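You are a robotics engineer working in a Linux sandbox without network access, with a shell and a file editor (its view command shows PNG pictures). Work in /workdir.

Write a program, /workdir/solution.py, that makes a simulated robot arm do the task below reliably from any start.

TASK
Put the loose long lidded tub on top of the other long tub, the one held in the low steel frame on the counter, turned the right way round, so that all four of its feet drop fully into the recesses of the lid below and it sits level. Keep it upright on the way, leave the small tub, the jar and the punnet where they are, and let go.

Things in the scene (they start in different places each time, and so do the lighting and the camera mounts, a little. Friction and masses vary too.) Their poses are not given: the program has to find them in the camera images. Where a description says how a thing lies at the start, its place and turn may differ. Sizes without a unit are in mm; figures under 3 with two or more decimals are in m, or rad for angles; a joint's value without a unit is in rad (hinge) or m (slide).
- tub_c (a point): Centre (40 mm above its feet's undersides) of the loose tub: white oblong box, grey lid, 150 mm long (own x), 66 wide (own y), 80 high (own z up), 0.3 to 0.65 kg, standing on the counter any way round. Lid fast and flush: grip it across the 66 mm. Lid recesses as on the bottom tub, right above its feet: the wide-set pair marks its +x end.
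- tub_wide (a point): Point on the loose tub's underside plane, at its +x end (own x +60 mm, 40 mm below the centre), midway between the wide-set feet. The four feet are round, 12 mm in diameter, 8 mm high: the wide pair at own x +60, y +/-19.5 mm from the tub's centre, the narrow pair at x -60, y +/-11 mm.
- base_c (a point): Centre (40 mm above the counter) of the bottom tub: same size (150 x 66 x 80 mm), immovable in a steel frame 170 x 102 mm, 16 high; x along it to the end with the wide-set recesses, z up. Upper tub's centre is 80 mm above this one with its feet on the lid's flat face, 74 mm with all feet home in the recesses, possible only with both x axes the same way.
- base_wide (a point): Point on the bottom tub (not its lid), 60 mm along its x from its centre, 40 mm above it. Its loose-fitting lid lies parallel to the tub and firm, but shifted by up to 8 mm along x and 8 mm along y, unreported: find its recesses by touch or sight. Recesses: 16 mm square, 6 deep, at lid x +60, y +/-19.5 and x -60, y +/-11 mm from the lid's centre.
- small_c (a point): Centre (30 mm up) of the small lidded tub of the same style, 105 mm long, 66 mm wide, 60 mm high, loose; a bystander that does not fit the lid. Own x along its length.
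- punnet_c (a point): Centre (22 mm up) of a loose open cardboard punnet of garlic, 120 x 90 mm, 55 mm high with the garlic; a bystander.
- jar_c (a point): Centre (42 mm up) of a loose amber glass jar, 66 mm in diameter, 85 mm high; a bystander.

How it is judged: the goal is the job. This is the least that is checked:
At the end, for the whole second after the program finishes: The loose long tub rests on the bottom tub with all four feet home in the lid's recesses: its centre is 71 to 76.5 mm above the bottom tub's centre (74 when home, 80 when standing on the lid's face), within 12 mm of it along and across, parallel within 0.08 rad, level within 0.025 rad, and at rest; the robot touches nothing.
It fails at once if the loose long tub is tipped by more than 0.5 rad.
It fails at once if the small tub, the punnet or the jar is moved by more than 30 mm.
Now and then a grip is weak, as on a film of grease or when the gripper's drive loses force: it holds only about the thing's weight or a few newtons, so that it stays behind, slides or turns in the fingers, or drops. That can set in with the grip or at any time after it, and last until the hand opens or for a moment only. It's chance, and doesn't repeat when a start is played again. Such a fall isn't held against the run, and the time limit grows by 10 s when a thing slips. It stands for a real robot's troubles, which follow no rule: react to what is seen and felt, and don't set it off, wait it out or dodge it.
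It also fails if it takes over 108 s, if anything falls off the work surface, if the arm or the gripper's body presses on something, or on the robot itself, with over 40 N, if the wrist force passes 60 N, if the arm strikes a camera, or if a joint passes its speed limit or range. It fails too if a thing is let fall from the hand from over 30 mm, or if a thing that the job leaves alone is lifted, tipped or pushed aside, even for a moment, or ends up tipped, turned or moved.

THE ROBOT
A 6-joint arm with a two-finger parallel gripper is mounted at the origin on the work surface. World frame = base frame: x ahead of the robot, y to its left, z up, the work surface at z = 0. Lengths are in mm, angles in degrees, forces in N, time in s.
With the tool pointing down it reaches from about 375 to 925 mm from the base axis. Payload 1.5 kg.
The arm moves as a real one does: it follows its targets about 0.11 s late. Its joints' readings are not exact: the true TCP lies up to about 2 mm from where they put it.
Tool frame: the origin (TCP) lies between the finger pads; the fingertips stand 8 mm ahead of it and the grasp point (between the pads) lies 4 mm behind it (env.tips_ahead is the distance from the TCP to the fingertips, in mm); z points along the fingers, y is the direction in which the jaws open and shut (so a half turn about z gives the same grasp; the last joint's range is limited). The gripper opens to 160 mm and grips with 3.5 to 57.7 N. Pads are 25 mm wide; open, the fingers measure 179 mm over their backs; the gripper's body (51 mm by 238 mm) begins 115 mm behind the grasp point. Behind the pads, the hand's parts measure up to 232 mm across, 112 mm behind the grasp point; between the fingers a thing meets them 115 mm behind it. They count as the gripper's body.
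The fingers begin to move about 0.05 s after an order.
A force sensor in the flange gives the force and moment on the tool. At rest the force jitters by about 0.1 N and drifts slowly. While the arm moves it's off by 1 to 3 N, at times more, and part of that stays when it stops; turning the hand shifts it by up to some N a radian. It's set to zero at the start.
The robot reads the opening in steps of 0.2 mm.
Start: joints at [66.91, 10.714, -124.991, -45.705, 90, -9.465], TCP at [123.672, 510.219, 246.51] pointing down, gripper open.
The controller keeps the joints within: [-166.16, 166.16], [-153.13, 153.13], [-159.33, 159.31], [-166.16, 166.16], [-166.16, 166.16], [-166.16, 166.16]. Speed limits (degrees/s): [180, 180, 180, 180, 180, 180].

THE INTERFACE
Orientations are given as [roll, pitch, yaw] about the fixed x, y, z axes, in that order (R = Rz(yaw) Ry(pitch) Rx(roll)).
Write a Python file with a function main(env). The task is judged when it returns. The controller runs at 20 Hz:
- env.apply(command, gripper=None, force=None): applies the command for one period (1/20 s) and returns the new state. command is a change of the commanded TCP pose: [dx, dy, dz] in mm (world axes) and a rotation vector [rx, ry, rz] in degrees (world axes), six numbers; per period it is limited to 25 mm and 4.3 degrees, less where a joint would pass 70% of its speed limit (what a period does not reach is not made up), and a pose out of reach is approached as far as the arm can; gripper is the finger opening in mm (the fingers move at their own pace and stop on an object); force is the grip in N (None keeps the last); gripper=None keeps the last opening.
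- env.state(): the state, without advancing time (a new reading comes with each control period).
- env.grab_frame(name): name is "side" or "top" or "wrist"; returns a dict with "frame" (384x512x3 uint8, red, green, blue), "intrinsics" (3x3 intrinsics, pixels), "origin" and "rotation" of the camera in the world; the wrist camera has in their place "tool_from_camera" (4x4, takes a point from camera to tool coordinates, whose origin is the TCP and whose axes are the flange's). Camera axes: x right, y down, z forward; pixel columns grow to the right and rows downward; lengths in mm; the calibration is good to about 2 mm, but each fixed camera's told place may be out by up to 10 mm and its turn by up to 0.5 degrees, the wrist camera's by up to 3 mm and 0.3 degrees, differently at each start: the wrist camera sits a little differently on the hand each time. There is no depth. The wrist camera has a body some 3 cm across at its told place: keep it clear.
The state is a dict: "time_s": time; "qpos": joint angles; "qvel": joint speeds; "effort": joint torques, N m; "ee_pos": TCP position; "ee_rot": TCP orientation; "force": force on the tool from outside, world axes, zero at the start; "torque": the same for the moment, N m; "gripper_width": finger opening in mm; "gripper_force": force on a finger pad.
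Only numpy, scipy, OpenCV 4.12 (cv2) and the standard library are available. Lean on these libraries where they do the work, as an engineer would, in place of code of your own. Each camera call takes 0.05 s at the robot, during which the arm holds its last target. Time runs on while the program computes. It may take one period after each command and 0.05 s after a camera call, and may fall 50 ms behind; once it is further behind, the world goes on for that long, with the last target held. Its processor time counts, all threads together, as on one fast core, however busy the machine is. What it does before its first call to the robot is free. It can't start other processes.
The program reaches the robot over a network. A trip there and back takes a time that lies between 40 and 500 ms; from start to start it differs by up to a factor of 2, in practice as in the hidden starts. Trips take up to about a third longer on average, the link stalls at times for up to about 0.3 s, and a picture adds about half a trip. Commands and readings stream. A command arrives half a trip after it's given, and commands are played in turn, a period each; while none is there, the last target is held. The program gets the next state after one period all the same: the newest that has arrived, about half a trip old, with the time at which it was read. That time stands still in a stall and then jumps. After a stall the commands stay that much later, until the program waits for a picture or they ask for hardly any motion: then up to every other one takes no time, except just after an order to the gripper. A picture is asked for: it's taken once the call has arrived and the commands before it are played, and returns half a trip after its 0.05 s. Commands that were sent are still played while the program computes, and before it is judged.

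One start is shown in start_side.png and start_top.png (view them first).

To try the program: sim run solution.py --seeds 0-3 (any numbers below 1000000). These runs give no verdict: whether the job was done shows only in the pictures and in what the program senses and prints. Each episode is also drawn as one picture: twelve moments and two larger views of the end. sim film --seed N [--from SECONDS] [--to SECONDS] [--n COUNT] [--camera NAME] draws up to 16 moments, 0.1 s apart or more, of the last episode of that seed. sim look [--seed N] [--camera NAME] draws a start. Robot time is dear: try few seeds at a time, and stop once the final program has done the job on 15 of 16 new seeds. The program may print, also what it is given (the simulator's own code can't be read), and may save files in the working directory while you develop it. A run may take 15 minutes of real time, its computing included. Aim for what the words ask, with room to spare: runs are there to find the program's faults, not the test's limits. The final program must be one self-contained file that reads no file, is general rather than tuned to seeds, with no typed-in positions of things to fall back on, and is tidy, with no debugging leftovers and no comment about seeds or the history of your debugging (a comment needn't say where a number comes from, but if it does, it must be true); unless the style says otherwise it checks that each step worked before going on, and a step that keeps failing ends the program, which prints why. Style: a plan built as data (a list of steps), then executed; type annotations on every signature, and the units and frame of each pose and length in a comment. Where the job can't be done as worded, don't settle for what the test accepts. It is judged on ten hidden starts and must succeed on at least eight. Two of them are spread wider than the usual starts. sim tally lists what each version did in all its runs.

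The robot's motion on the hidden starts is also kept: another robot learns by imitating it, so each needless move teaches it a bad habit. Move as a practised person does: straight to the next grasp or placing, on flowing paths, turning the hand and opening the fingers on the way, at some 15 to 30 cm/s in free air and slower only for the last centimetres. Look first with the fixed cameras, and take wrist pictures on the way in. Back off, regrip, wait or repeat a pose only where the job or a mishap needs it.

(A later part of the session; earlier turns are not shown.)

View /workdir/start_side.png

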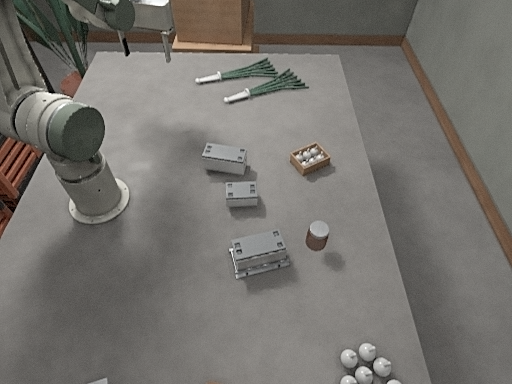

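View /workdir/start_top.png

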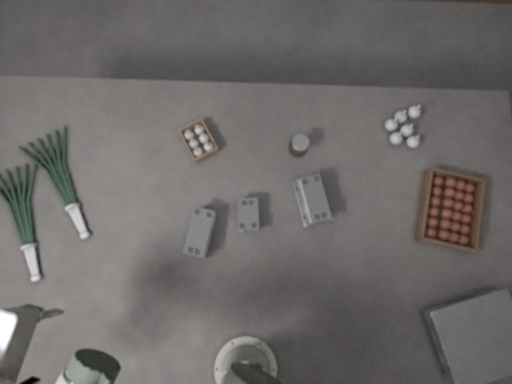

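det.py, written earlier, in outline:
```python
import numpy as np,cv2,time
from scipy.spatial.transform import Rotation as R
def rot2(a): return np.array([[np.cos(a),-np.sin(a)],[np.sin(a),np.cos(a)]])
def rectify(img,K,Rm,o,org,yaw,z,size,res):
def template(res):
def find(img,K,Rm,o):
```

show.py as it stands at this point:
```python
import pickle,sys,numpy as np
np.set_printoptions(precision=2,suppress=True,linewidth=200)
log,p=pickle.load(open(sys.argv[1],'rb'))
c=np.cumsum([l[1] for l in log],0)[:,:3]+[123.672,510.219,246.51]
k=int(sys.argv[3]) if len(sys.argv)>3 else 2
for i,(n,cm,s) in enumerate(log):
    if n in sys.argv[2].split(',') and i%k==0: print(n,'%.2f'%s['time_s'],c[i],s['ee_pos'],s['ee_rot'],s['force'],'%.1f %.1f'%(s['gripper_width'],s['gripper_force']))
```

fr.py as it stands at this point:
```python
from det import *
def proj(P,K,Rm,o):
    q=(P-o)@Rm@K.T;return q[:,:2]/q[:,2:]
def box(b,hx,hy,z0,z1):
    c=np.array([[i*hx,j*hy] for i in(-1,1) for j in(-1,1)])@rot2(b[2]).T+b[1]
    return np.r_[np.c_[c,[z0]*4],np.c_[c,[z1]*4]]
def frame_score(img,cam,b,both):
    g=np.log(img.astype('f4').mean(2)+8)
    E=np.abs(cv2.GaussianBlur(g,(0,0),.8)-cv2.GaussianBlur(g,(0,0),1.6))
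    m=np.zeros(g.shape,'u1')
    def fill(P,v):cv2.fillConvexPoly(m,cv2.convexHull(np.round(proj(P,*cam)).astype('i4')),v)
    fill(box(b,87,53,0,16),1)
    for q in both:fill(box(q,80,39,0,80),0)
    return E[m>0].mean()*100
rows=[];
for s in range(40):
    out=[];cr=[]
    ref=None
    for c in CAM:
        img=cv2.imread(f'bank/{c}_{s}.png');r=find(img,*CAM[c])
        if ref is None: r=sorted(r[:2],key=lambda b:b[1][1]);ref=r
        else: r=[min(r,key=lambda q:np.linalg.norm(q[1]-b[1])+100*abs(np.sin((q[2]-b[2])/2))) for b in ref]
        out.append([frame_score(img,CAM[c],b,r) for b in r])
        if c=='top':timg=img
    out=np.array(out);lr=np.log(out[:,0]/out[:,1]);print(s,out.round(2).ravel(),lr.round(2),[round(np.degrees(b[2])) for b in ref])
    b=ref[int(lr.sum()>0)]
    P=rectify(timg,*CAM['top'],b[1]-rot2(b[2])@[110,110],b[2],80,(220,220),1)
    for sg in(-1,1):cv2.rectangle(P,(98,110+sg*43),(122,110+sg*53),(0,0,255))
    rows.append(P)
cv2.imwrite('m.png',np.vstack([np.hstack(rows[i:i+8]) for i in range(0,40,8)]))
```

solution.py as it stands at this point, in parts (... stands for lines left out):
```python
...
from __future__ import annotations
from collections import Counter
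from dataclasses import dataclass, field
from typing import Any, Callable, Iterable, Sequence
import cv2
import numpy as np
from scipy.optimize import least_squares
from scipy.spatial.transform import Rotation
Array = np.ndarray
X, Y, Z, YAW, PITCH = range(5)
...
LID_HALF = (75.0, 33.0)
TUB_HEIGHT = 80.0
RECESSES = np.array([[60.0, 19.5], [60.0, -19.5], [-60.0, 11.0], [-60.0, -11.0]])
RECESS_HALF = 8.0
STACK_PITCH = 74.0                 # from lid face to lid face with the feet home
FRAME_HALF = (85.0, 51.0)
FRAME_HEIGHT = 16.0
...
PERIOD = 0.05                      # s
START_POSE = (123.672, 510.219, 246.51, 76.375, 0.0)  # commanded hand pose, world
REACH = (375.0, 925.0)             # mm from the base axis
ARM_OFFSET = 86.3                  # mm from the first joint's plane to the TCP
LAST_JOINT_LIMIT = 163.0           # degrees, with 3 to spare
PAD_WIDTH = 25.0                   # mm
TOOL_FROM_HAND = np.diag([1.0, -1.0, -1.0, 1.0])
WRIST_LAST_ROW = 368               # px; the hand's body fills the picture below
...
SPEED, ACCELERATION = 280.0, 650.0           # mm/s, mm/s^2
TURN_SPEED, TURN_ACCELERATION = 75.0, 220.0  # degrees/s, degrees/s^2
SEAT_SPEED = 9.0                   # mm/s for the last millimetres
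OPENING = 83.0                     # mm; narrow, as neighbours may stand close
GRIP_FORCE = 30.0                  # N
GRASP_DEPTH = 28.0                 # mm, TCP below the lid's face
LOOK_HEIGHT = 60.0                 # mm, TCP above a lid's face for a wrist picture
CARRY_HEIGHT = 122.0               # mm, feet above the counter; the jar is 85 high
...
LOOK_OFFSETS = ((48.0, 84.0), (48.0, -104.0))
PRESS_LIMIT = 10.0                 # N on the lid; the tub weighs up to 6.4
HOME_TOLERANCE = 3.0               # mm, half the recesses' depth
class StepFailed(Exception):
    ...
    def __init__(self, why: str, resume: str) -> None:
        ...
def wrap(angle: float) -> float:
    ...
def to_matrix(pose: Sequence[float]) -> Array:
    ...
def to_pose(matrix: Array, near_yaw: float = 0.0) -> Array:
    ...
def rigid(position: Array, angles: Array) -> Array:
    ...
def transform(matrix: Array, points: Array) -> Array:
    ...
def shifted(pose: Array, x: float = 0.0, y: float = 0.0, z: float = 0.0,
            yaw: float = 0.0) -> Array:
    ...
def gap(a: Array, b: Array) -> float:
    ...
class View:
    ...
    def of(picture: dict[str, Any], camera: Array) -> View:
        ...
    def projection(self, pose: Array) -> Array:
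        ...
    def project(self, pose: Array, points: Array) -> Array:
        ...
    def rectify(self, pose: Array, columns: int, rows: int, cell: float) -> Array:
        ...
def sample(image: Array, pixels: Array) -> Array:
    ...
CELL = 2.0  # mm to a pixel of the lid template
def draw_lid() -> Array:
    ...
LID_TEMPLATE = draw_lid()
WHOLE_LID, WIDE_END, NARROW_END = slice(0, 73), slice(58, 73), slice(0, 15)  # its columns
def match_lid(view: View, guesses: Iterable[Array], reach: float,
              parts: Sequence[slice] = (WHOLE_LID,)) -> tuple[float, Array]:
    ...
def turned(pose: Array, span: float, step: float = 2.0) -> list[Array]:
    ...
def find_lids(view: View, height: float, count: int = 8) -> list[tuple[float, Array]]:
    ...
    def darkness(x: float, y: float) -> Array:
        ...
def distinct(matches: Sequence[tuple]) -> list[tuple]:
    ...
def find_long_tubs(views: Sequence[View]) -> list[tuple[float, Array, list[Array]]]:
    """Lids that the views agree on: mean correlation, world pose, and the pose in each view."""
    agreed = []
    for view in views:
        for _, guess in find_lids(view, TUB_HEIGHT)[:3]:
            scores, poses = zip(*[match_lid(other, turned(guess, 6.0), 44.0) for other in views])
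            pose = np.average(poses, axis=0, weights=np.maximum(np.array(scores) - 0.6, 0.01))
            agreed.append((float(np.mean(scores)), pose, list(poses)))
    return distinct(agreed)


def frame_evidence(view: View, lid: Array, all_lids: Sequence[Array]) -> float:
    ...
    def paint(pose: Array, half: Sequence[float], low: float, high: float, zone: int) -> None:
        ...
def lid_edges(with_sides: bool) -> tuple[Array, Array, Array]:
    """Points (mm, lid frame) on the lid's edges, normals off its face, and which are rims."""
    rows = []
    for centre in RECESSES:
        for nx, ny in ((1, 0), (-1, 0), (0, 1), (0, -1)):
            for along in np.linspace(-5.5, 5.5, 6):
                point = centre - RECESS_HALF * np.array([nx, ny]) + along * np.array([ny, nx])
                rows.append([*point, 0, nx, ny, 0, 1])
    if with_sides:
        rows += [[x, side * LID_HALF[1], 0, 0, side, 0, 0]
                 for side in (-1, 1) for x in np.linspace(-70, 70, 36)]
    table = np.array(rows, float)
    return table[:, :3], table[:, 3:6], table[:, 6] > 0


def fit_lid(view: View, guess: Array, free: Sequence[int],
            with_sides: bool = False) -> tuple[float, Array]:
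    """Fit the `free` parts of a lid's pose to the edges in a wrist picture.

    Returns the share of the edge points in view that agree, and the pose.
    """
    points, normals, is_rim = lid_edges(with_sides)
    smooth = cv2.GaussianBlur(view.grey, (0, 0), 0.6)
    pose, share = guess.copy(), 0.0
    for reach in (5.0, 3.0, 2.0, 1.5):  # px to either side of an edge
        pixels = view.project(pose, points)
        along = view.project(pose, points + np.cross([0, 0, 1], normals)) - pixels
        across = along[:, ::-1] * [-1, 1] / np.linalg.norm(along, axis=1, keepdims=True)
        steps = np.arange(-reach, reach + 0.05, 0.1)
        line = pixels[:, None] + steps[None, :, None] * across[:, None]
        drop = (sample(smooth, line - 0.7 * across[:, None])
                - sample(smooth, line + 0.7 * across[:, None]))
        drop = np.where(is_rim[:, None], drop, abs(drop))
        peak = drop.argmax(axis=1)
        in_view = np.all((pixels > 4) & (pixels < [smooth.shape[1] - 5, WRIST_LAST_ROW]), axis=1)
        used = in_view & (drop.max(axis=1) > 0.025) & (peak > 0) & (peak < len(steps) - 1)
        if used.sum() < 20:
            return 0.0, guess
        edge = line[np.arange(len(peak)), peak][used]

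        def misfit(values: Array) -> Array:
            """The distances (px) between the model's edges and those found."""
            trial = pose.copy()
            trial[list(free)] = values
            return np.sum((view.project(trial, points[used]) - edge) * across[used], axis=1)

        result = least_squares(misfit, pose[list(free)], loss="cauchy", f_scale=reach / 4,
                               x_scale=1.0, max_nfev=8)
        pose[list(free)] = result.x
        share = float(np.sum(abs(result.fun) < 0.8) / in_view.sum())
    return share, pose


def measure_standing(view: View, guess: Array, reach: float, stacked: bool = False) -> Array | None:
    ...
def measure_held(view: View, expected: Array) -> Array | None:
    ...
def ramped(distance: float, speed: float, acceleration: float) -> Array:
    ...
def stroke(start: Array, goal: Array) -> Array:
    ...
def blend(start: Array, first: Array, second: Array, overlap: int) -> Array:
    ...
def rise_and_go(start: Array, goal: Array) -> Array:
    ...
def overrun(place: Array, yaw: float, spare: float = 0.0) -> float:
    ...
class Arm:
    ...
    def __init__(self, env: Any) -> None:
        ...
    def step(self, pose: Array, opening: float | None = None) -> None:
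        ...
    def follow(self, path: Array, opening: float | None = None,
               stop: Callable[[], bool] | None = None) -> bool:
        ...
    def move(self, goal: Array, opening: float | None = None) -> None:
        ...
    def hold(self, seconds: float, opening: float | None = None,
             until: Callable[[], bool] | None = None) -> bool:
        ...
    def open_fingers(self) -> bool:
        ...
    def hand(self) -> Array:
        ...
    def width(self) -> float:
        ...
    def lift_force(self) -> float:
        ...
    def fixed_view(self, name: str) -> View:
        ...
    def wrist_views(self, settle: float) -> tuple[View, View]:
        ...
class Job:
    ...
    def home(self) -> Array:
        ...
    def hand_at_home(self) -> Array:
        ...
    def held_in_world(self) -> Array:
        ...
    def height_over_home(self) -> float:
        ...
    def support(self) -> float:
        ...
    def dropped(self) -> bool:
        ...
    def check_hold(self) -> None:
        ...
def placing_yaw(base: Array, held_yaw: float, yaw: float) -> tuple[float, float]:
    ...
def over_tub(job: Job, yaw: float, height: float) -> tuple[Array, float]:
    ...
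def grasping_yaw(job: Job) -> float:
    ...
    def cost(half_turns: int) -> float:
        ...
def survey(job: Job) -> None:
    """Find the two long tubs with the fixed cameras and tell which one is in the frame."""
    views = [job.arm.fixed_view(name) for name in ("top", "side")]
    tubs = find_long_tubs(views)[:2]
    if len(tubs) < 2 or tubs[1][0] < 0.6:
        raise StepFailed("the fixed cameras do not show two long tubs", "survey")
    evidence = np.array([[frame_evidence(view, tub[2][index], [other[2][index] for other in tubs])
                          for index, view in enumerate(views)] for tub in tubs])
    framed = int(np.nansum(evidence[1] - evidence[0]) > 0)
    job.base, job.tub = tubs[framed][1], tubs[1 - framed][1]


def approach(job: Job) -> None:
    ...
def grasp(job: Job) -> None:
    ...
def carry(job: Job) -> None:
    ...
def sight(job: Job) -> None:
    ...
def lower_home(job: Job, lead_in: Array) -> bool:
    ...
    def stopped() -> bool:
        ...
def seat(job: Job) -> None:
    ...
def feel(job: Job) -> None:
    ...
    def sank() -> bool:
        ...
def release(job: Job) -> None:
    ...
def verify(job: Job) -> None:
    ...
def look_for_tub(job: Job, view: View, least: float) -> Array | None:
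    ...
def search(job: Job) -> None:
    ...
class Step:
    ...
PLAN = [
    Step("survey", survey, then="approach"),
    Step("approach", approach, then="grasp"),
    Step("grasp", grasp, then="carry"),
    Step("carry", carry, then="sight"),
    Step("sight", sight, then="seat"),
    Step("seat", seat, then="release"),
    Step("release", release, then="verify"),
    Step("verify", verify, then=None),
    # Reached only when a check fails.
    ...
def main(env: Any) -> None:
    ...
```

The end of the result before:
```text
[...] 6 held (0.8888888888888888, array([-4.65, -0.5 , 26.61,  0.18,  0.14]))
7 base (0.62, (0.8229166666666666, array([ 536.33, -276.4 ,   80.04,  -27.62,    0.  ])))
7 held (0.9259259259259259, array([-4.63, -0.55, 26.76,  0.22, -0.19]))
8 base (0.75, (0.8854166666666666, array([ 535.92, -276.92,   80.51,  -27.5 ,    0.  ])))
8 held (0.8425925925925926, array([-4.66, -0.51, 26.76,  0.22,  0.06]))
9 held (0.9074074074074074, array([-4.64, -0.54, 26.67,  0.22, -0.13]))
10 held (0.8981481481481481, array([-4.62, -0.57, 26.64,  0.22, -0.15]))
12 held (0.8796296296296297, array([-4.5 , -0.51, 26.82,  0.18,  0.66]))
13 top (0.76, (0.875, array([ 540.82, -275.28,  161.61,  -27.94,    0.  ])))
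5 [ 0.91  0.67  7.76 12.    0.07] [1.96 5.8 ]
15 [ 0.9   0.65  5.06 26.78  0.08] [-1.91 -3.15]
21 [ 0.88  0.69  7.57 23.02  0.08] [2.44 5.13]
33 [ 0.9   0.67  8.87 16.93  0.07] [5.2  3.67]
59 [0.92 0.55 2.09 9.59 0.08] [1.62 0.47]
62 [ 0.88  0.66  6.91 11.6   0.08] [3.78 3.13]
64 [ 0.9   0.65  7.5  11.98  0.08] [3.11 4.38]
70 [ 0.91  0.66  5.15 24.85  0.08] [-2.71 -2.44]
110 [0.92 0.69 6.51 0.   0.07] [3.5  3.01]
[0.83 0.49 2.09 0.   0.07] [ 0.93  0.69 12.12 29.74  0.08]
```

```bash
cd /workdir; sed -i 's/44.0) for other/50.0) for other/; s/tubs\[1\]\[0\] < 0.6:/tubs[1][0] < 0.65:/' solution.py; cat > probe.py <<'E'

def _probe(job):
    arm=job.arm;c=arm.target+[0,0,3.2,0,0];arm.move(c);arm.hold(.6);f0=arm.state['force'].copy()
    out=[]
    for ax in(0,1):
        d=to_matrix(job.base)[:3,ax];rec=[]
        for u in np.r_[np.linspace(0,3.8,16),[3.8]*3,np.linspace(3.8,-3.8,30),[-3.8]*3,np.linspace(-3.8,0,10),[0]*8]:
            arm.step(c+np.r_[d*u,0,0]);rec.append((((arm.hand()@to_matrix(job.held))@[0,0,-80,1]-np.r_[job.base[:3],1])[:3]@d,(arm.state['force']-f0)@d))
        r=np.array(rec);print('   walls',ax,'%.2f %.2f'%(r[:,0].min(),r[:,0].max()),'F %.1f %.1f'%(r[:,1].min(),r[:,1].max()),'centre %.2f'%((r[:,0].min()+r[:,0].max())/2))
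    arm.move(c-[0,0,3.2,0,0]);release(job)
PLAN[6]=Step('release',_probe,'verify')
E
python3 mk.py probe.py; sim run dbg.py --seeds 3-6
```

```text
seed 3: ran (22.95 s, 0.12 s of it while the program computed)
  peaks (forces smoothed over 0.04 s; joint_speed as a share of its limit): {'wrist_N': 8.54, 'joint_speed': 0.22}
  printed:
      0.7 survey   q6   -9 [ 594.97 -179.71   80.     -5.81    0.  ] [525.76 -52.33  80.     5.13   0.  ]
        fit 0.90 [ 594.29 -175.69   81.23   -6.26    0.  ]
      5.1 approach q6  -19 track [-0.31  0.1   0.    0.    0.02]
        fit 0.72 [-0.51  0.35 28.99  0.17 -0.17]
        fit 0.72 [-0.52  0.33 28.93  0.13  0.  ]
        fit 0.91 [523.25 -47.19  81.12   4.84   0.  ]
      9.1 sight    q6  -31 track [ 0.19 -0.07  0.18  0.   -0.01]
     11.6 seat     q6  -19 h 1.71 sup 0.3 dF [-0.2   0.22  0.49]
       walls 0 -2.10 2.51 F -4.7 6.2 centre 0.20
       walls 1 -2.32 1.97 F -4.8 5.0 centre -0.18
        fit 0.92 [524.3  -47.6  154.39   4.64   0.8 ]
     21.5 verify   q6  -19 err [ 1.01 -0.49 -0.73 -0.2   0.8 ]
    The tub is seated.
    /workdir/data/run_1799222019691273967.pkl
seed 4: ran (23.66 s, 0.07 s of it while the program computed)
  peaks (forces smoothed over 0.04 s; joint_speed as a share of its limit): {'wrist_N': 6.57, 'joint_speed': 0.46}
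  printed:
      0.7 survey   q6   -9 [468.15  -0.36  80.   144.12   0.  ] [569.91 197.56  80.   -24.57   0.  ]
        fit 0.95 [475.9   -0.16  78.14 144.43   0.  ]
      4.3 approach q6 -155 track [0.27 0.1  0.23 0.02 0.03]
        fit 0.79 [ 1.54  0.4  27.28  0.13  0.31]
        fit 0.78 [ 1.53  0.4  27.16  0.15  0.  ]
        fit 0.96 [578.9  199.41  78.19 -23.82   0.  ]
      9.9 sight    q6   31 track [-0.97  0.12 -0.5   0.02  0.11]
     12.4 seat     q6   35 h 1.69 sup 0.8 dF [-0.06  1.03  0.83]
       walls 0 -2.69 1.83 F -6.0 3.4 centre -0.43
       walls 1 -2.55 1.69 F -5.4 4.0 centre -0.43
        fit 0.98 [579.32 199.27 151.9  -23.86   0.03]
     22.2 verify   q6   35 err [ 0.44  0.04 -0.29 -0.04  0.03]
    The tub is seated.
    /workdir/data/run_1799222020162723154.pkl
seed 5: ran (22.74 s, 0.07 s of it while the program computed)
  peaks (forces smoothed over 0.04 s; joint_speed as a share of its limit): {'wrist_N': 8.71, 'joint_speed': 0.18}
  printed:
      0.8 survey   q6   -9 [607.94 160.01  80.    47.73   0.  ] [ 475.78 -298.63   80.    -12.62    0.  ]
        fit 0.92 [614.08 157.97  78.54  47.3    0.  ]
      4.2 approach q6  -41 track [-0.46  0.34 -0.    0.04  0.01]
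        fit 0.86 [-0.93 -0.35 28.19 -0.12  0.31]
        fit 0.84 [-0.93 -0.34 28.06 -0.12  0.  ]
        fit 0.97 [ 482.46 -302.91   78.37  -12.45    0.  ]
      9.1 sight    q6  -20 track [ 0.02  0.49  0.03  0.04 -0.  ]
     11.6 seat     q6  -28 h 1.69 sup -0.1 dF [ 0.17  0.2  -0.17]
       walls 0 -2.34 2.19 F -5.6 5.1 centre -0.07
       walls 1 -2.31 1.94 F -5.6 4.8 centre -0.19
        fit 0.79 [ 483.04 -303.81  152.47  -12.49    0.09]
     21.4 verify   q6  -28 err [ 0.76 -0.75  0.09 -0.04  0.09]
    The tub is seated.
    /workdir/data/run_1799222019062038787.pkl
seed 6: ran (23.33 s, 0.07 s of it while the program computed)
  peaks (forces smoothed over 0.04 s; joint_speed as a share of its limit): {'wrist_N': 7.68, 'joint_speed': 0.48}
  printed:
      0.8 survey   q6   -9 [493.07 238.01  80.   -85.38   0.  ] [ 544.19 -261.45   80.     -7.58    0.  ]
        fit 0.89 [491.84 234.18  82.55 -85.97   0.  ]
      4.2 approach q6  102 track [-0.3  -0.12 -0.77  0.   -0.02]
        fit 0.92 [ 0.69 -0.42 27.49  0.08  0.75]
        fit 0.90 [ 0.7  -0.43 27.22  0.12  0.  ]
        fit 0.92 [ 545.34 -266.02   81.56   -7.16    0.  ]
      9.3 sight    q6  -19 track [-0.36  0.08 -0.05 -0.01  0.03]
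     11.9 seat     q6  -27 h 1.69 sup 0.6 dF [-0.29 -0.05  0.76]
       walls 0 -2.79 1.74 F -7.2 3.0 centre -0.53
       walls 1 -2.58 1.68 F -5.6 3.7 centre -0.45
        fit 0.82 [ 545.82 -266.35  156.55   -7.28   -0.5 ]
     21.9 verify   q6  -27 err [ 0.51 -0.27  0.99 -0.12 -0.5 ]
    The tub is seated.
    /workdir/data/run_1799222019702427605.pkl
seed 3 drawn, picture: /workdir/pics/film_10_3.png
seed 4 drawn, picture: /workdir/pics/film_10_4.png
seed 5 drawn, picture: /workdir/pics/film_10_5.png
seed 6 drawn, picture: /workdir/pics/film_10_6.png
4 run
```

```bash
cd /workdir; cat > t2.py <<'E'
import solution as S, solwide as W, numpy as np, cv2
from det import CAM
np.set_printoptions(precision=1,suppress=True,linewidth=200)
class A: target=np.array(S.START_POSE)
def q6(p): return np.degrees(np.arctan2(p[:,1],p[:,0])-np.arcsin(86.3/np.hypot(p[:,0],p[:,1])))-p[:,3]
def plan(tub,base):
    j=S.Job(A(),tub,base);y=S.grasping_yaw(j);o,op=S.over_tub(j,y,60);p1=S.rise_and_go(A.target,o)
    g=o-[0,0,88,0,0];hy=S.wrap(tub[3]-y);c,py=S.placing_yaw(base,hy,g[3])
    over=np.r_[base[:2],174,py,0];goal=min((S.shifted(over,-x,-y) for x,y in S.LOOK_OFFSETS),key=lambda p:S.gap(p,g)+1000*abs(S.overrun(p,py)))
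    p2=S.rise_and_go(g,goal);P=np.r_[p1,p2,S.stroke(goal,over)]
    free=min(S.gap(S.shifted(over,-x,-y),g) for x,y in S.LOOK_OFFSETS)
    return np.array([o[3]-y,py-g[3],abs(q6(P)).max(),np.hypot(P[:,0],P[:,1]).min(),S.gap(goal,g)+S.gap(goal,over)-S.gap(g,over),max(abs(np.diff(q6(p))).max() for p in(p1,p2))*20])
R=[]
for s in range(120):
    V=[]
    for c,(K,Rm,o) in CAM.items():
        M=np.eye(4);M[:3,:3]=Rm;M[:3,3]=o
        V.append(S.View.of({'frame':cv2.imread(f'bank/{c}_{s}.png')[...,::-1],'intrinsics':K},M))
    tubs=W.find_long_tubs(V)[:2]
    ev=np.array([[S.frame_evidence(v,tb[2][i],[o[2][i] for o in tubs]) for i,v in enumerate(V)] for tb in tubs])
    k=int((ev[1]-ev[0]).sum()>0);r=plan(tubs[1-k][1],tubs[k][1]);R.append(r)
    if r[0]!=0 or abs(r[1])>190 or r[2]>163 or r[3]<375 or r[4]>150:print(s,r,tubs[1-k][1],tubs[k][1])
print(np.min(R,0),np.median(R,0),np.max(R,0))
E
python3 t2.py
cat > inj.py <<'E'

MODE='@@'
ST={'n':0,'done':False}
def hook(c,g,f):
    name,job=CUR
    if ST['done']:return c,g,f
    if MODE=='behind' and name=='carry': f=3.5;ST['on']=1
    if MODE in('slide','drop') and name=='carry':
        ST['n']+=1
        if MODE=='slide' and ST['n']==28:g=66.6
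        if MODE=='slide' and ST['n']==29:g=40.;ST['done']=True
        if MODE=='drop' and ST['n']==24:g=72.
        if MODE=='drop' and ST['n']==30:g=40.;ST['done']=True
    if MODE=='late' and name=='seat':
        ST['n']+=1
        if ST['n']==20:g=70.
        if ST['n']==26:g=40.;ST['done']=True
    if ST.get('on') and g is not None and g>70:ST['done']=True;f=30
    return c,g,f
HOOK[0]=hook
if MODE=='bias':
    def _s(job):
        sight(job);job.base=shifted(job.base,2.2,-3.4)
    PLAN[4]=_wrap(Step('sight',_s,'seat'))
E
for m in bias:7 behind:6 slide:8 drop:9 late:10; do sed "s/@@/${m%:*}/" inj.py > i2.py; python3 mk.py i2.py; echo "== $m"; sim run dbg.py --seeds ${m#*:}; done
```

```text
7 [   0.  -192.5  159.8  414.3   21.3   64.5] [522.4   8.6  80.  176.1   0. ] [ 444.7 -341.3   80.   -16.4    0. ]
19 [  0.   42.2 157.7 411.2 175.8  49.7] [ 414.7 -316.    80.   -69.3    0. ] [528.2  41.9  80.  -27.1   0. ]
22 [  0.  126.3 135.  358.6  47.9 123.2] [ 537.1  241.1   80.  -119.2    0. ] [ 391.9 -234.4   80.     7.1    0. ]
24 [  0.  157.9 153.2 409.8 170.5  56.4] [ 556.8  -50.7   80.  -159.9    0. ] [471.7 313.3  80.   -2.    0. ]
28 [ 12.9 155.3 163.  412.3 101.2  71.8] [ 625.3 -148.1   80.   163.1    0. ] [587.   -6.   80.  -28.8   0. ]
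29 [  0.  187.7 158.9 409.8 181.3  62.4] [ 547.7 -148.7   80.   159.4    0. ] [602.5 174.   80.  -12.9   0. ]
43 [   0.  -113.2  121.7  363.9   90.3   66.6] [520.  174.2  80.  131.1   0. ] [439.  -41.1  80.   17.9   0. ]
47 [  0.  133.3 157.5 409.7 160.4  53.5] [ 585.3 -264.3   80.  -155.4    0. ] [569.3  89.4  80.  -22.2   0. ]
57 [  0.  213.6 153.2 412.2 171.6  58.1] [ 621.7 -282.6   80.   135.9    0. ] [601.  265.2  80.  -10.5   0. ]
59 [   0.  -201.9  161.7  524.8    5.2  104.5] [ 513.4  403.9   80.  -167.7    0. ] [520.2  86.8  80.   -9.6   0. ]
68 [  4.3 145.4 163.  458.8  10.3  87.4] [ 443.   301.    80.  -142.3    0. ] [509.9  -2.7  80.    7.3   0. ]
76 [  0.   85.4 102.6 364.2  50.6  82.5] [588.4 417.4  80.  -74.1   0. ] [ 405.5 -228.2   80.    11.3    0. ]
84 [   0.  -201.7  130.1  522.4    0.6   56.9] [ 538.3  376.9   80.  -137.7    0. ] [ 499.6 -285.5   80.    20.6    0. ]
85 [  6.5 159.6 163.  474.5  97.   70.9] [ 637.6  113.5   80.  -167.1    0. ] [491.3 256.1  80.   -1.    0. ]
100 [  4.7 129.2 163.  477.6   6.3  97.3] [ 590.9  161.8   80.  -160.5    0. ] [ 447.9 -270.4   80.   -26.6    0. ]
[   0.  -201.9    9.5  358.6    0.     8.9] [  0.    2.7  83.9 413.2  14.2  62.5] [ 12.9 213.6 163.  524.8 181.3 123.2]
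== bias:7
seed 7: ran (34.02 s, 0.07 s of it while the program computed)
  peaks (forces smoothed over 0.04 s; joint_speed as a share of its limit): {'wrist_N': 31.66, 'joint_speed': 0.36}
  printed:
      0.9 survey   q6   -9 [512.55  21.26  80.   176.42   0.  ] [ 441.84 -333.07   80.    -14.93    0.  ]
        fit 0.83 [515.05  19.67  80.34 176.16   0.  ]
      4.6 approach q6   -4 track [-0.28  0.47  0.23  0.05 -0.01]
        fit 0.88 [  -0.64    1.07   28.22 -179.89   -0.36]
        fit 0.88 [  -0.64    1.07   28.07 -179.88    0.  ]
        fit 0.92 [ 444.69 -337.6    80.12  -15.52    0.  ]
     10.8 sight    q6  159 track [-0.39  0.64 -0.31  0.03 -0.06]
     13.1 seat     q6  149 h 7.10 sup 13.6 dF [-3.29  2.28 13.42]
    13.1 s, seat: the tub stopped 7.1 mm short of home
        fit 0.82 [  -0.48    1.14   28.47 -179.81   -0.05]
        fit 0.81 [  -0.47    1.16   28.45 -179.82    0.  ]
     18.0 feel     q6  149 h 1.59 sup 2.0 dF [  4.7    1.36 -14.25]
        fit 0.83 [ 443.24 -338.82  152.23  -15.6    -2.31]
     20.0 verify   q6  149 err [-3.27  1.83 -1.9  -0.08 -2.31]
    20.0 s, verify: the tub's feet are not home
        fit 0.78 [   1.62    1.29   31.09 -179.82   -0.32]
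        fit 0.82 [ 444.43 -337.21   79.92  -15.61    0.  ]
     23.7 sight    q6  159 track [-0.29 -0.23 -0.16 -0.03 -0.03]
     26.0 seat     q6  150 h 7.63 sup 20.6 dF [-4.82  3.56 20.53]
    26.0 s, seat: the tub stopped 7.6 mm short of home
        fit 0.75 [   1.91    1.3    31.11 -179.8    -0.08]
        fit 0.75 [   1.9     1.3    31.16 -179.82   -0.32]
     30.5 feel     q6  150 h 1.78 sup 5.8 dF [  3.25  -0.76 -16.65]
        fit 0.74 [ 442.8  -339.03  153.83  -15.7    -1.41]
     32.6 verify   q6  150 err [-3.28  1.21 -0.1  -0.09 -1.41]
    The tub is seated.
    /workdir/data/run_1799222085117437773.pkl
seed 7 drawn, picture: /workdir/pics/film_11_7.png
1 run
== behind:6
seed 6: ran (15.37 s, 0.07 s of it while the program computed)
  peaks (forces smoothed over 0.04 s; joint_speed as a share of its limit): {'wrist_N': 5.05, 'joint_speed': 0.48}
  printed:
      0.8 survey   q6   -9 [493.07 238.01  80.   -85.38   0.  ] [ 544.19 -261.45   80.     -7.58    0.  ]
        fit 0.89 [491.84 234.18  82.55 -85.97   0.  ]
      4.2 approach q6  102 track [-0.3  -0.12 -0.77  0.   -0.02]
        fit 0.92 [ 0.7  -0.41 27.58  0.08  0.79]
        fit 0.88 [ 0.71 -0.44 27.28  0.12  0.  ]
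        fit 0.91 [ 545.32 -266.06   81.49   -7.15    0.  ]
      9.3 sight    q6  -19 track [-0.36  0.08 -0.05 -0.01  0.03]
     11.9 seat     q6  -27 h 1.69 sup 0.6 dF [-0.27 -0.05  0.77]
        fit 0.85 [ 546.69 -266.68  156.85   -7.08   -0.55]
     13.9 verify   q6  -27 err [ 1.43 -0.45  1.36  0.07 -0.55]
    The tub is seated.
    /workdir/data/run_1799222095007309157.pkl
seed 6 drawn, picture: /workdir/pics/film_12_6.png
1 run
== slide:8
seed 8: ran (15.94 s, 0.2 s of it while the program computed)
  peaks (forces smoothed over 0.04 s; joint_speed as a share of its limit): {'wrist_N': 5.51, 'joint_speed': 0.39}
  printed:
      0.5 survey   q6   -9 [ 421.76 -358.38   80.     73.07    0.  ] [408.11 247.41  80.    16.43   0.  ]
        fit 0.89 [ 424.89 -350.18   80.76   73.25    0.  ]
      5.2 approach q6 -122 track [ 0.29  1.   -0.12  0.08 -0.03]
        fit 0.34 [ 2.01  0.59 25.17  0.72  1.61]
        fit 0.59 [ 0.09  1.22  7.82 -0.05  0.46]
        fit 0.38 [ 0.59  1.59  1.13 -0.2  -7.22]
        fit 0.52 [ 1.02  1.21 17.41 -0.02  9.97]
        fit 0.36 [ 0.54  1.57  0.87 -0.25 -7.06]
        fit 0.48 [ 2.86  1.48 26.17 -0.12 16.81]
        fit 0.59 [ 0.11  1.3   8.2  -0.01  0.  ]
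        fit 0.97 [410.64 257.75  80.43  16.5    0.  ]
     10.5 sight    q6   -6 track [-0.19 -0.02 -0.01 -0.    0.01]
     13.0 seat     q6    5 h 1.38 sup 0.3 dF [ 0.65  0.6  -0.1 ]
        fit 0.81 [412.12 258.3  154.27  16.27   0.17]
     14.6 verify   q6    5 err [ 1.57  0.1  -0.15 -0.23  0.17]
    The tub is seated.
    /workdir/data/run_1799222106490558930.pkl
seed 8 drawn, picture: /workdir/pics/film_13_8.png
1 run
== drop:9
seed 9: ran (17.61 s, 0.17 s of it while the program computed)
  peaks (forces smoothed over 0.04 s; joint_speed as a share of its limit): {'wrist_N': 7.11, 'joint_speed': 0.63}
  printed:
      0.6 survey   q6   -9 [522.83  51.57  80.   -72.35   0.  ] [ 562.44 -325.05   80.     15.79    0.  ]
        fit 0.98 [521.67  46.12  81.14 -71.92   0.  ]
      4.1 approach q6   69 track [-0.21  0.06  0.06  0.01 -0.01]
    7.7 s, carry: the tub slipped out of the fingers
     13.2 search   q6  -10 [521.67  46.12  81.14 -71.92   0.  ] [ 561.28 -330.51   80.     15.79    0.  ]
    13.2 s, search: no camera shows the loose tub standing
     14.7 search   q6   -9 [521.67  46.12  81.14 -71.92   0.  ] [ 561.28 -330.51   80.     15.79    0.  ]
    14.7 s, search: no camera shows the loose tub standing
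     16.1 search   q6   -9 [521.67  46.12  81.14 -71.92   0.  ] [ 561.28 -330.51   80.     15.79    0.  ]
    16.1 s, search: no camera shows the loose tub standing
    Giving up: search failed 3 times.
    /workdir/data/run_1799222118095563191.pkl
seed 9 drawn, picture: /workdir/pics/film_14_9.png
1 run
== late:10
seed 10: ran (15.76 s, 0.07 s of it while the program computed)
  peaks (forces smoothed over 0.04 s; joint_speed as a share of its limit): {'wrist_N': 49.74, 'joint_speed': 0.29}
  printed:
      0.9 survey   q6   -9 [467.96  82.1   80.   -40.27   0.  ] [ 467.76 -308.3    80.    -20.43    0.  ]
        fit 0.92 [473.82  74.19  78.31 -40.79   0.  ]
      4.3 approach q6   40 track [-0.12  0.3   0.25  0.03 -0.02]
        fit 0.72 [-1.24  2.23 28.44  0.18  0.58]
        fit 0.72 [-1.24  2.24 27.88  0.16  0.  ]
        fit 0.84 [ 473.34 -315.79   77.79  -20.08    0.  ]
      9.2 sight    q6  -13 track [-0.17  0.79 -0.17  0.06  0.04]
     11.4 seat     q6  -22 h 9.50 sup 20.8 dF [-4.65  3.64 21.18]
    11.4 s, seat: the tub stopped 9.5 mm short of home
        fit 0.82 [-4.19  2.24 19.67  0.44 -0.15]
        fit 0.82 [-4.19  2.24 19.59  0.43  0.  ]
     12.3 feel     q6  -22 h 1.14 sup 8.0 dF [  6.66  -4.75 -15.56]
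        fit 0.85 [ 472.04 -315.92  152.59  -19.83   -0.44]
     14.3 verify   q6  -22 err [-1.18 -0.57  0.81  0.25 -0.44]
    The tub is seated.
    /workdir/data/run_1799222128512338951.pkl
seed 10 drawn, picture: /workdir/pics/film_15_10.png
1 run
```

View /workdir/pics/film_14_9.png

```bash
cd /workdir; cat > ov.py <<'E'
import solution as S,pickle,numpy as np,cv2
def views(x):
    n,d,s,_=x;h=S.View.of(d,S.TOOL_FROM_HAND@d['tool_from_camera']);return S.View.of(d,S.rigid(s['ee_pos'],s['ee_rot'])@S.TOOL_FROM_HAND@h.camera),h
def draw(x,v,pose,box):
    im=cv2.resize(x[1]['frame'][...,::-1],None,fx=4,fy=4,interpolation=cv2.INTER_CUBIC)
    for q in v.project(np.array(pose,float),S.lid_edges(True)[0]):cv2.circle(im,tuple(np.round(q*4+1.5).astype(int)),1,(0,0,255),-1)
    return im[box[0]*4:box[1]*4,box[2]*4:box[3]*4]
if __name__=='__main__':
    p7=pickle.load(open('data/run_1799222085117437773.pkl','rb'))[1];p8=pickle.load(open('data/run_1799222106490558930.pkl','rb'))[1]
    a=[x for x in p7 if x[3]=='verify'][0];b=[x for x in p8 if x[3]=='sight'][0]
    cv2.imwrite('m.png',np.hstack([draw(a,views(a)[0],[443.24,-338.82,152.23,-15.6,-2.31],(80,380,200,380)),draw(b,views(b)[1],[0.11,1.3,8.2,0,0],(80,380,190,390))]))
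E
python3 ov.py; python3 show.py data/run_1799222128512338951.pkl seat,feel 1 | tail -n 34
```

View /workdir/m.png

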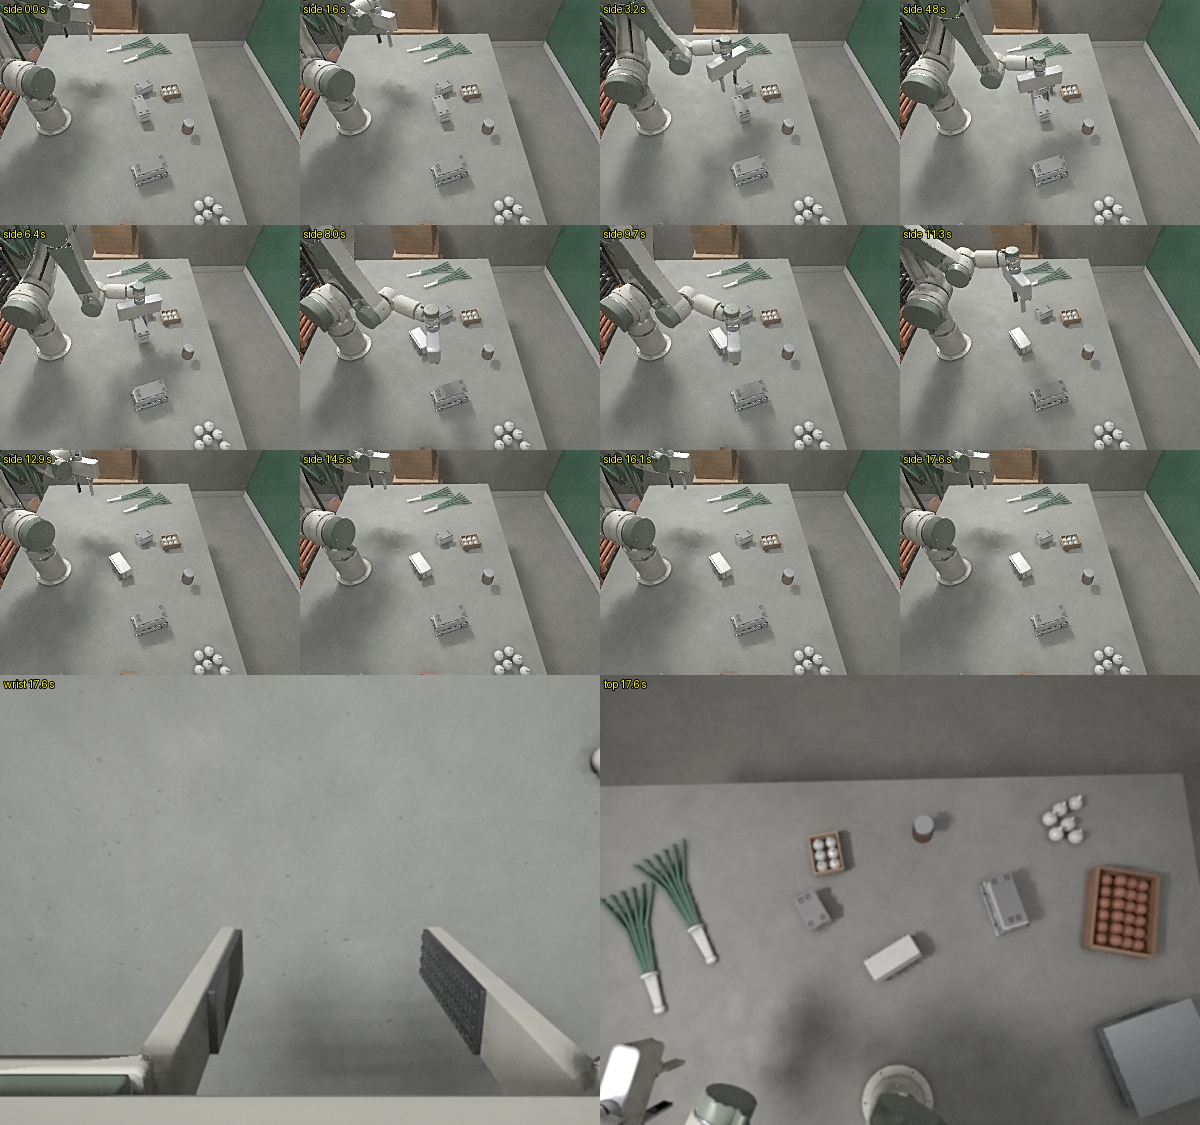

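```text
seat 10.16 [ 473.41 -314.07  163.13] [ 467.88 -241.29  173.76] [-179.98    0.04  -20.33] [ 1.74  2.37 -4.06] 65.9 30.0
seat 10.22 [ 473.59 -316.5   157.46] [ 468.97 -253.59  173.92] [179.99   0.   -20.36] [ 1.64  1.57 -4.27] 65.9 30.0
seat 10.26 [ 473.69 -317.79  151.45] [ 469.59 -262.65  173.93] [179.97  -0.01 -20.38] [ 1.4   0.23 -3.07] 65.9 30.0
seat 10.28 [ 473.73 -318.27  145.78] [ 469.93 -267.99  173.89] [179.97  -0.   -20.39] [ 1.38  1.08 -3.45] 65.9 30.0
seat 10.33 [ 473.73 -318.32  141.06] [ 470.6  -278.35  173.77] [179.97   0.   -20.41] [ 2.19  0.26 -4.63] 65.9 30.0
seat 10.41 [ 473.73 -318.32  137.69] [ 471.58 -292.77  173.52] [179.93  -0.03 -20.43] [ 3.37  0.42 -4.79] 65.9 30.0
seat 10.45 [ 473.73 -318.32  135.29] [ 472.29 -299.8   173.07] [179.9   -0.09 -20.44] [ 2.91 -0.92 -4.57] 65.9 30.0
seat 10.51 [ 473.73 -318.32  134.08] [ 473.1  -307.73  171.1 ] [179.88  -0.14 -20.43] [ 2.57 -1.17 -3.04] 65.9 30.0
seat 10.56 [ 473.73 -318.32  133.53] [ 473.34 -312.43  167.44] [179.89  -0.11 -20.4 ] [ 2.21 -1.   -2.8 ] 65.9 30.0
seat 10.61 [ 473.73 -318.32  133.07] [ 473.41 -315.51  162.3 ] [179.93  -0.06 -20.37] [ 1.76  0.56 -1.13] 66.1 0.3
seat 10.66 [ 473.73 -318.32  132.61] [ 473.99 -317.79  156.99] [179.91  -0.12 -20.33] [2.14 0.25 0.9 ] 68.5 0.0
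seat 10.69 [ 473.73 -318.32  132.16] [ 473.26 -320.69  153.55] [179.43  -0.04 -20.27] [-6.98 -8.62  2.94] 69.3 0.0
seat 10.73 [ 473.73 -318.32  131.7 ] [ 475.18 -320.2   149.08] [179.97  -0.28 -20.36] [4.35 1.65 2.15] 69.7 0.0
seat 10.76 [ 473.73 -318.32  131.24] [ 474.94 -319.99  146.  ] [179.92  -0.17 -20.3 ] [ 1.28 -0.65  1.07] 69.9 0.0
seat 10.81 [ 473.73 -318.32  130.78] [ 474.17 -318.82  140.28] [-179.97    0.04  -20.25] [2.44 1.14 0.21] 69.9 0.0
seat 10.91 [ 473.73 -318.32  130.32] [ 473.18 -318.26  134.07] [-179.92    0.17  -20.27] [ 1.64  1.64 -0.48] 70.1 0.0
seat 10.96 [ 473.73 -318.32  129.86] [ 473.27 -318.68  133.5 ] [179.97   0.11 -20.24] [-1.72  0.18  2.64] 65.9 25.2
seat 11.00 [ 473.73 -318.32  129.41] [ 473.54 -318.91  133.49] [-179.99    0.02  -20.29] [1.04 2.43 1.05] 65.9 30.0
seat 11.05 [ 473.73 -318.32  128.95] [ 473.73 -318.96  133.5 ] [179.95  -0.02 -20.25] [0.92 1.5  0.6 ] 65.9 30.0
seat 11.09 [ 473.73 -318.32  128.49] [ 473.87 -319.02  133.49] [179.96  -0.07 -20.26] [0.18 2.37 2.54] 65.9 30.0
seat 11.17 [ 473.73 -318.32  128.03] [ 474.26 -319.32  133.49] [179.91  -0.17 -20.26] [0.3  3.01 5.48] 65.9 30.0
seat 11.22 [ 473.73 -318.32  127.57] [ 474.59 -319.58  133.48] [179.9   -0.24 -20.26] [-0.87  3.58  7.94] 65.9 30.0
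seat 11.23 [ 473.73 -318.32  127.18] [ 474.71 -319.68  133.47] [179.89  -0.27 -20.26] [-0.46  3.03  9.01] 65.9 30.0
seat 11.28 [ 473.73 -318.32  126.88] [ 475.08 -319.98  133.47] [179.86  -0.35 -20.24] [-1.14  3.4  10.7 ] 65.9 30.0
seat 11.35 [ 473.73 -318.32  126.68] [ 475.54 -320.34  133.46] [179.83  -0.44 -20.25] [-1.75  3.99 13.57] 65.9 30.0
seat 11.39 [ 473.73 -318.32  126.56] [ 475.82 -320.57  133.45] [179.81  -0.5  -20.25] [-2.15  4.56 14.77] 65.9 30.0
seat 11.44 [ 473.73 -318.32  126.52] [ 476.15 -320.83  133.43] [179.79  -0.57 -20.23] [-2.74  4.51 16.49] 65.9 30.0
feel 11.50 [ 473.73 -318.32  126.72] [ 476.54 -321.15  133.42] [179.76  -0.66 -20.24] [-3.13  4.54 19.25] 65.9 30.0
feel 11.57 [ 473.73 -318.32  128.14] [ 476.71 -321.29  133.38] [179.74  -0.72 -20.23] [-7.51  8.27 27.57] 65.9 30.0
feel 11.61 [ 473.73 -318.32  130.31] [ 476.75 -321.32  133.34] [179.72  -0.76 -20.22] [-9.61  9.73 30.41] 65.9 30.0
feel 11.63 [ 473.73 -318.32  131.72] [ 476.78 -321.36  133.31] [179.71  -0.78 -20.24] [-12.77  12.07  36.2 ] 65.9 30.0
feel 11.68 [ 473.73 -318.32  131.93] [ 476.83 -321.41  133.28] [179.69  -0.81 -20.25] [-15.25  13.72  39.95] 65.9 30.0
feel 11.74 [ 473.73 -318.32  131.93] [ 476.88 -321.44  133.25] [179.67  -0.85 -20.25] [-16.76  15.49  42.56] 65.9 30.0
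feel 11.79 [ 473.73 -318.32  131.93] [ 476.91 -321.46  133.24] [179.66  -0.87 -20.25] [-15.12  14.15  38.72] 65.9 30.0
```

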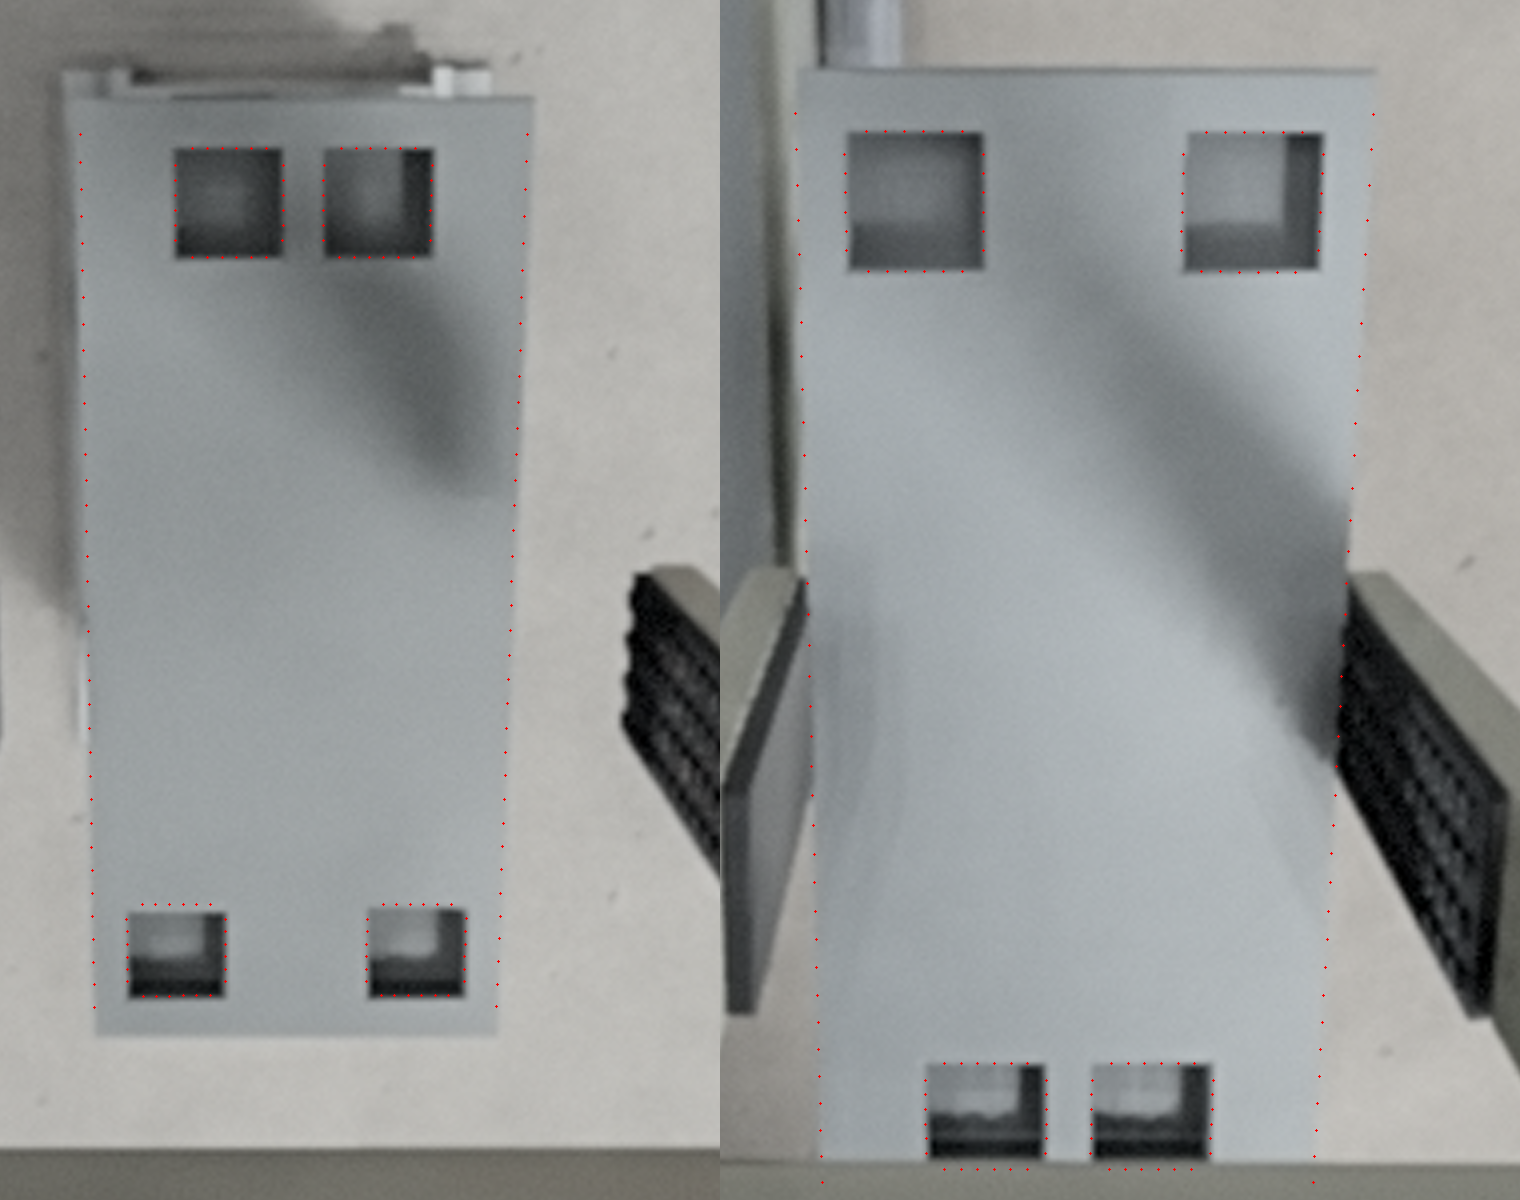

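```bash
cd /workdir; cat > t3.py <<'E'
import solution as S,pickle,numpy as np,glob,importlib,types,sys
from ov import views
np.set_printoptions(precision=2,suppress=True,linewidth=220)
src=open('solution.py').read()
runs=[pickle.load(open(f,'rb'))[1] for f in sorted(glob.glob('data/run_*'))]
def variant(rep):
    s=src
    for a,b in rep: assert a in s,a; s=s.replace(a,b)
    m=types.ModuleType('v');sys.modules['v']=m;exec(s,m.__dict__);return m
lin=[("smooth = cv2.GaussianBlur(view.grey, (0, 0), 0.6)","smooth = cv2.GaussianBlur(np.exp(view.grey), (0, 0), 0.6)/130")]
for name,rep in dict(log=[],lin=lin,lin2=lin+[("max_nfev=8","max_nfev=30")],lin3=lin+[("f_scale=reach / 4","f_scale=reach / 2")],lin4=lin+[("LID_HALF[1], 0, 0, side","32.7, 0, 0, side")]).items():
    M=variant(rep);H=[];V=[];V2=[]
    for p in runs:
        for x in p:
            if x[3]=='sight':
                h=views(x)[1]
                H.append(max((M.fit_lid(h,M.match_lid(h,[np.array([0,0,z,y,0.]) for z in(28,18,8)],8,[e])[1],range(5),True) for y,e in((0,S.WIDE_END),(180,S.NARROW_END))),key=lambda f:f[0]))
            if x[3]=='verify':
                w=views(x)[0];g=S.find_lids(w,154)[0][1];g=M.match_lid(w,M.turned(g,3,1.5),8,(S.WIDE_END,S.NARROW_END))[1]
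                V.append(M.fit_lid(w,g,range(5),True));V2.append(M.fit_lid(w,g,range(5)))
    for n,L in(('held',H),('ver+sides',V),('ver',V2)):
        a=np.array([[f[0],f[1][4]] for f in L]);print(name,n,'share %.2f min %.2f'%(a[:,0].mean(),a[:,0].min()),'pitch rms %.2f'%np.sqrt((a[:,1]**2).mean()),a[:,1])
E
python3 t3.py
```

```text
log held share 0.81 min 0.59 pitch rms 0.67 [-0.29  0.31  0.5   0.31 -0.17  0.75  0.31 -0.36  1.67  0.79  0.46  0.58]
log ver+sides share 0.78 min 0.16 pitch rms 1.05 [-0.4  -0.25  0.17 -0.44 -3.34 -0.19 -0.29  0.36  0.1  -0.16 -0.87 -0.72]
log ver share 0.79 min 0.25 pitch rms 2.90 [-0.13 -0.11 -0.73  0.1  -9.63 -0.52  0.09 -2.23 -1.48 -0.47  0.08 -0.4 ]
lin held share 0.85 min 0.76 pitch rms 0.59 [-0.35  0.14  0.5   0.14 -0.04  0.6   0.05 -0.24  1.73  0.56  0.18  0.23]
lin ver+sides share 0.86 min 0.23 pitch rms 3.11 [-0.2   0.02  0.09 -0.6  10.75  0.08 -0.12  0.1  -0.11 -0.25 -0.46 -0.38]
lin ver share 0.89 min 0.25 pitch rms 2.01 [-0.1   0.01 -0.3  -0.23 -6.7  -0.51 -0.01 -1.52 -0.59 -0.82  0.09 -0.14]
lin2 held share 0.85 min 0.76 pitch rms 0.59 [-0.37  0.14  0.47  0.17 -0.04  0.58  0.05 -0.29  1.75  0.56  0.17 -0.  ]
lin2 ver+sides share 0.85 min 0.18 pitch rms 2.67 [-0.18  0.03  0.06 -0.61  9.19  0.08 -0.1   0.06 -0.13 -0.25 -0.48 -0.4 ]
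lin2 ver share 0.89 min 0.26 pitch rms 3.04 [ -0.12  -0.03  -0.33  -0.17 -10.34  -0.46  -0.01  -1.55  -0.63  -0.77   0.03  -0.16]
lin3 held share 0.85 min 0.76 pitch rms 0.60 [-0.39  0.11  0.38  0.16 -0.05  0.56 -0.03 -0.23  1.79  0.56  0.1   0.1 ]
lin3 ver+sides share 0.86 min 0.19 pitch rms 1.69 [-0.17 -0.   -0.01 -0.5   5.81  0.11 -0.11  0.03 -0.05 -0.21 -0.4  -0.39]
lin3 ver share 0.90 min 0.29 pitch rms 2.18 [-0.15 -0.05 -0.59 -0.23 -7.33 -0.46  0.04 -1.36 -0.6  -0.77 -0.01 -0.14]
lin4 held share 0.83 min 0.65 pitch rms 0.92 [-0.17  0.74  0.39  0.64 -0.13  0.89  0.66 -0.43  2.32  0.84 -0.21  1.24]
lin4 ver+sides share 0.83 min 0.16 pitch rms 0.97 [-1.09 -0.49  0.97 -1.22  0.47 -0.36 -1.02  1.08  0.83 -1.   -1.38 -1.14]
lin4 ver share 0.89 min 0.25 pitch rms 2.01 [-0.1   0.01 -0.3  -0.23 -6.7  -0.51 -0.01 -1.52 -0.59 -0.82  0.09 -0.14]
```

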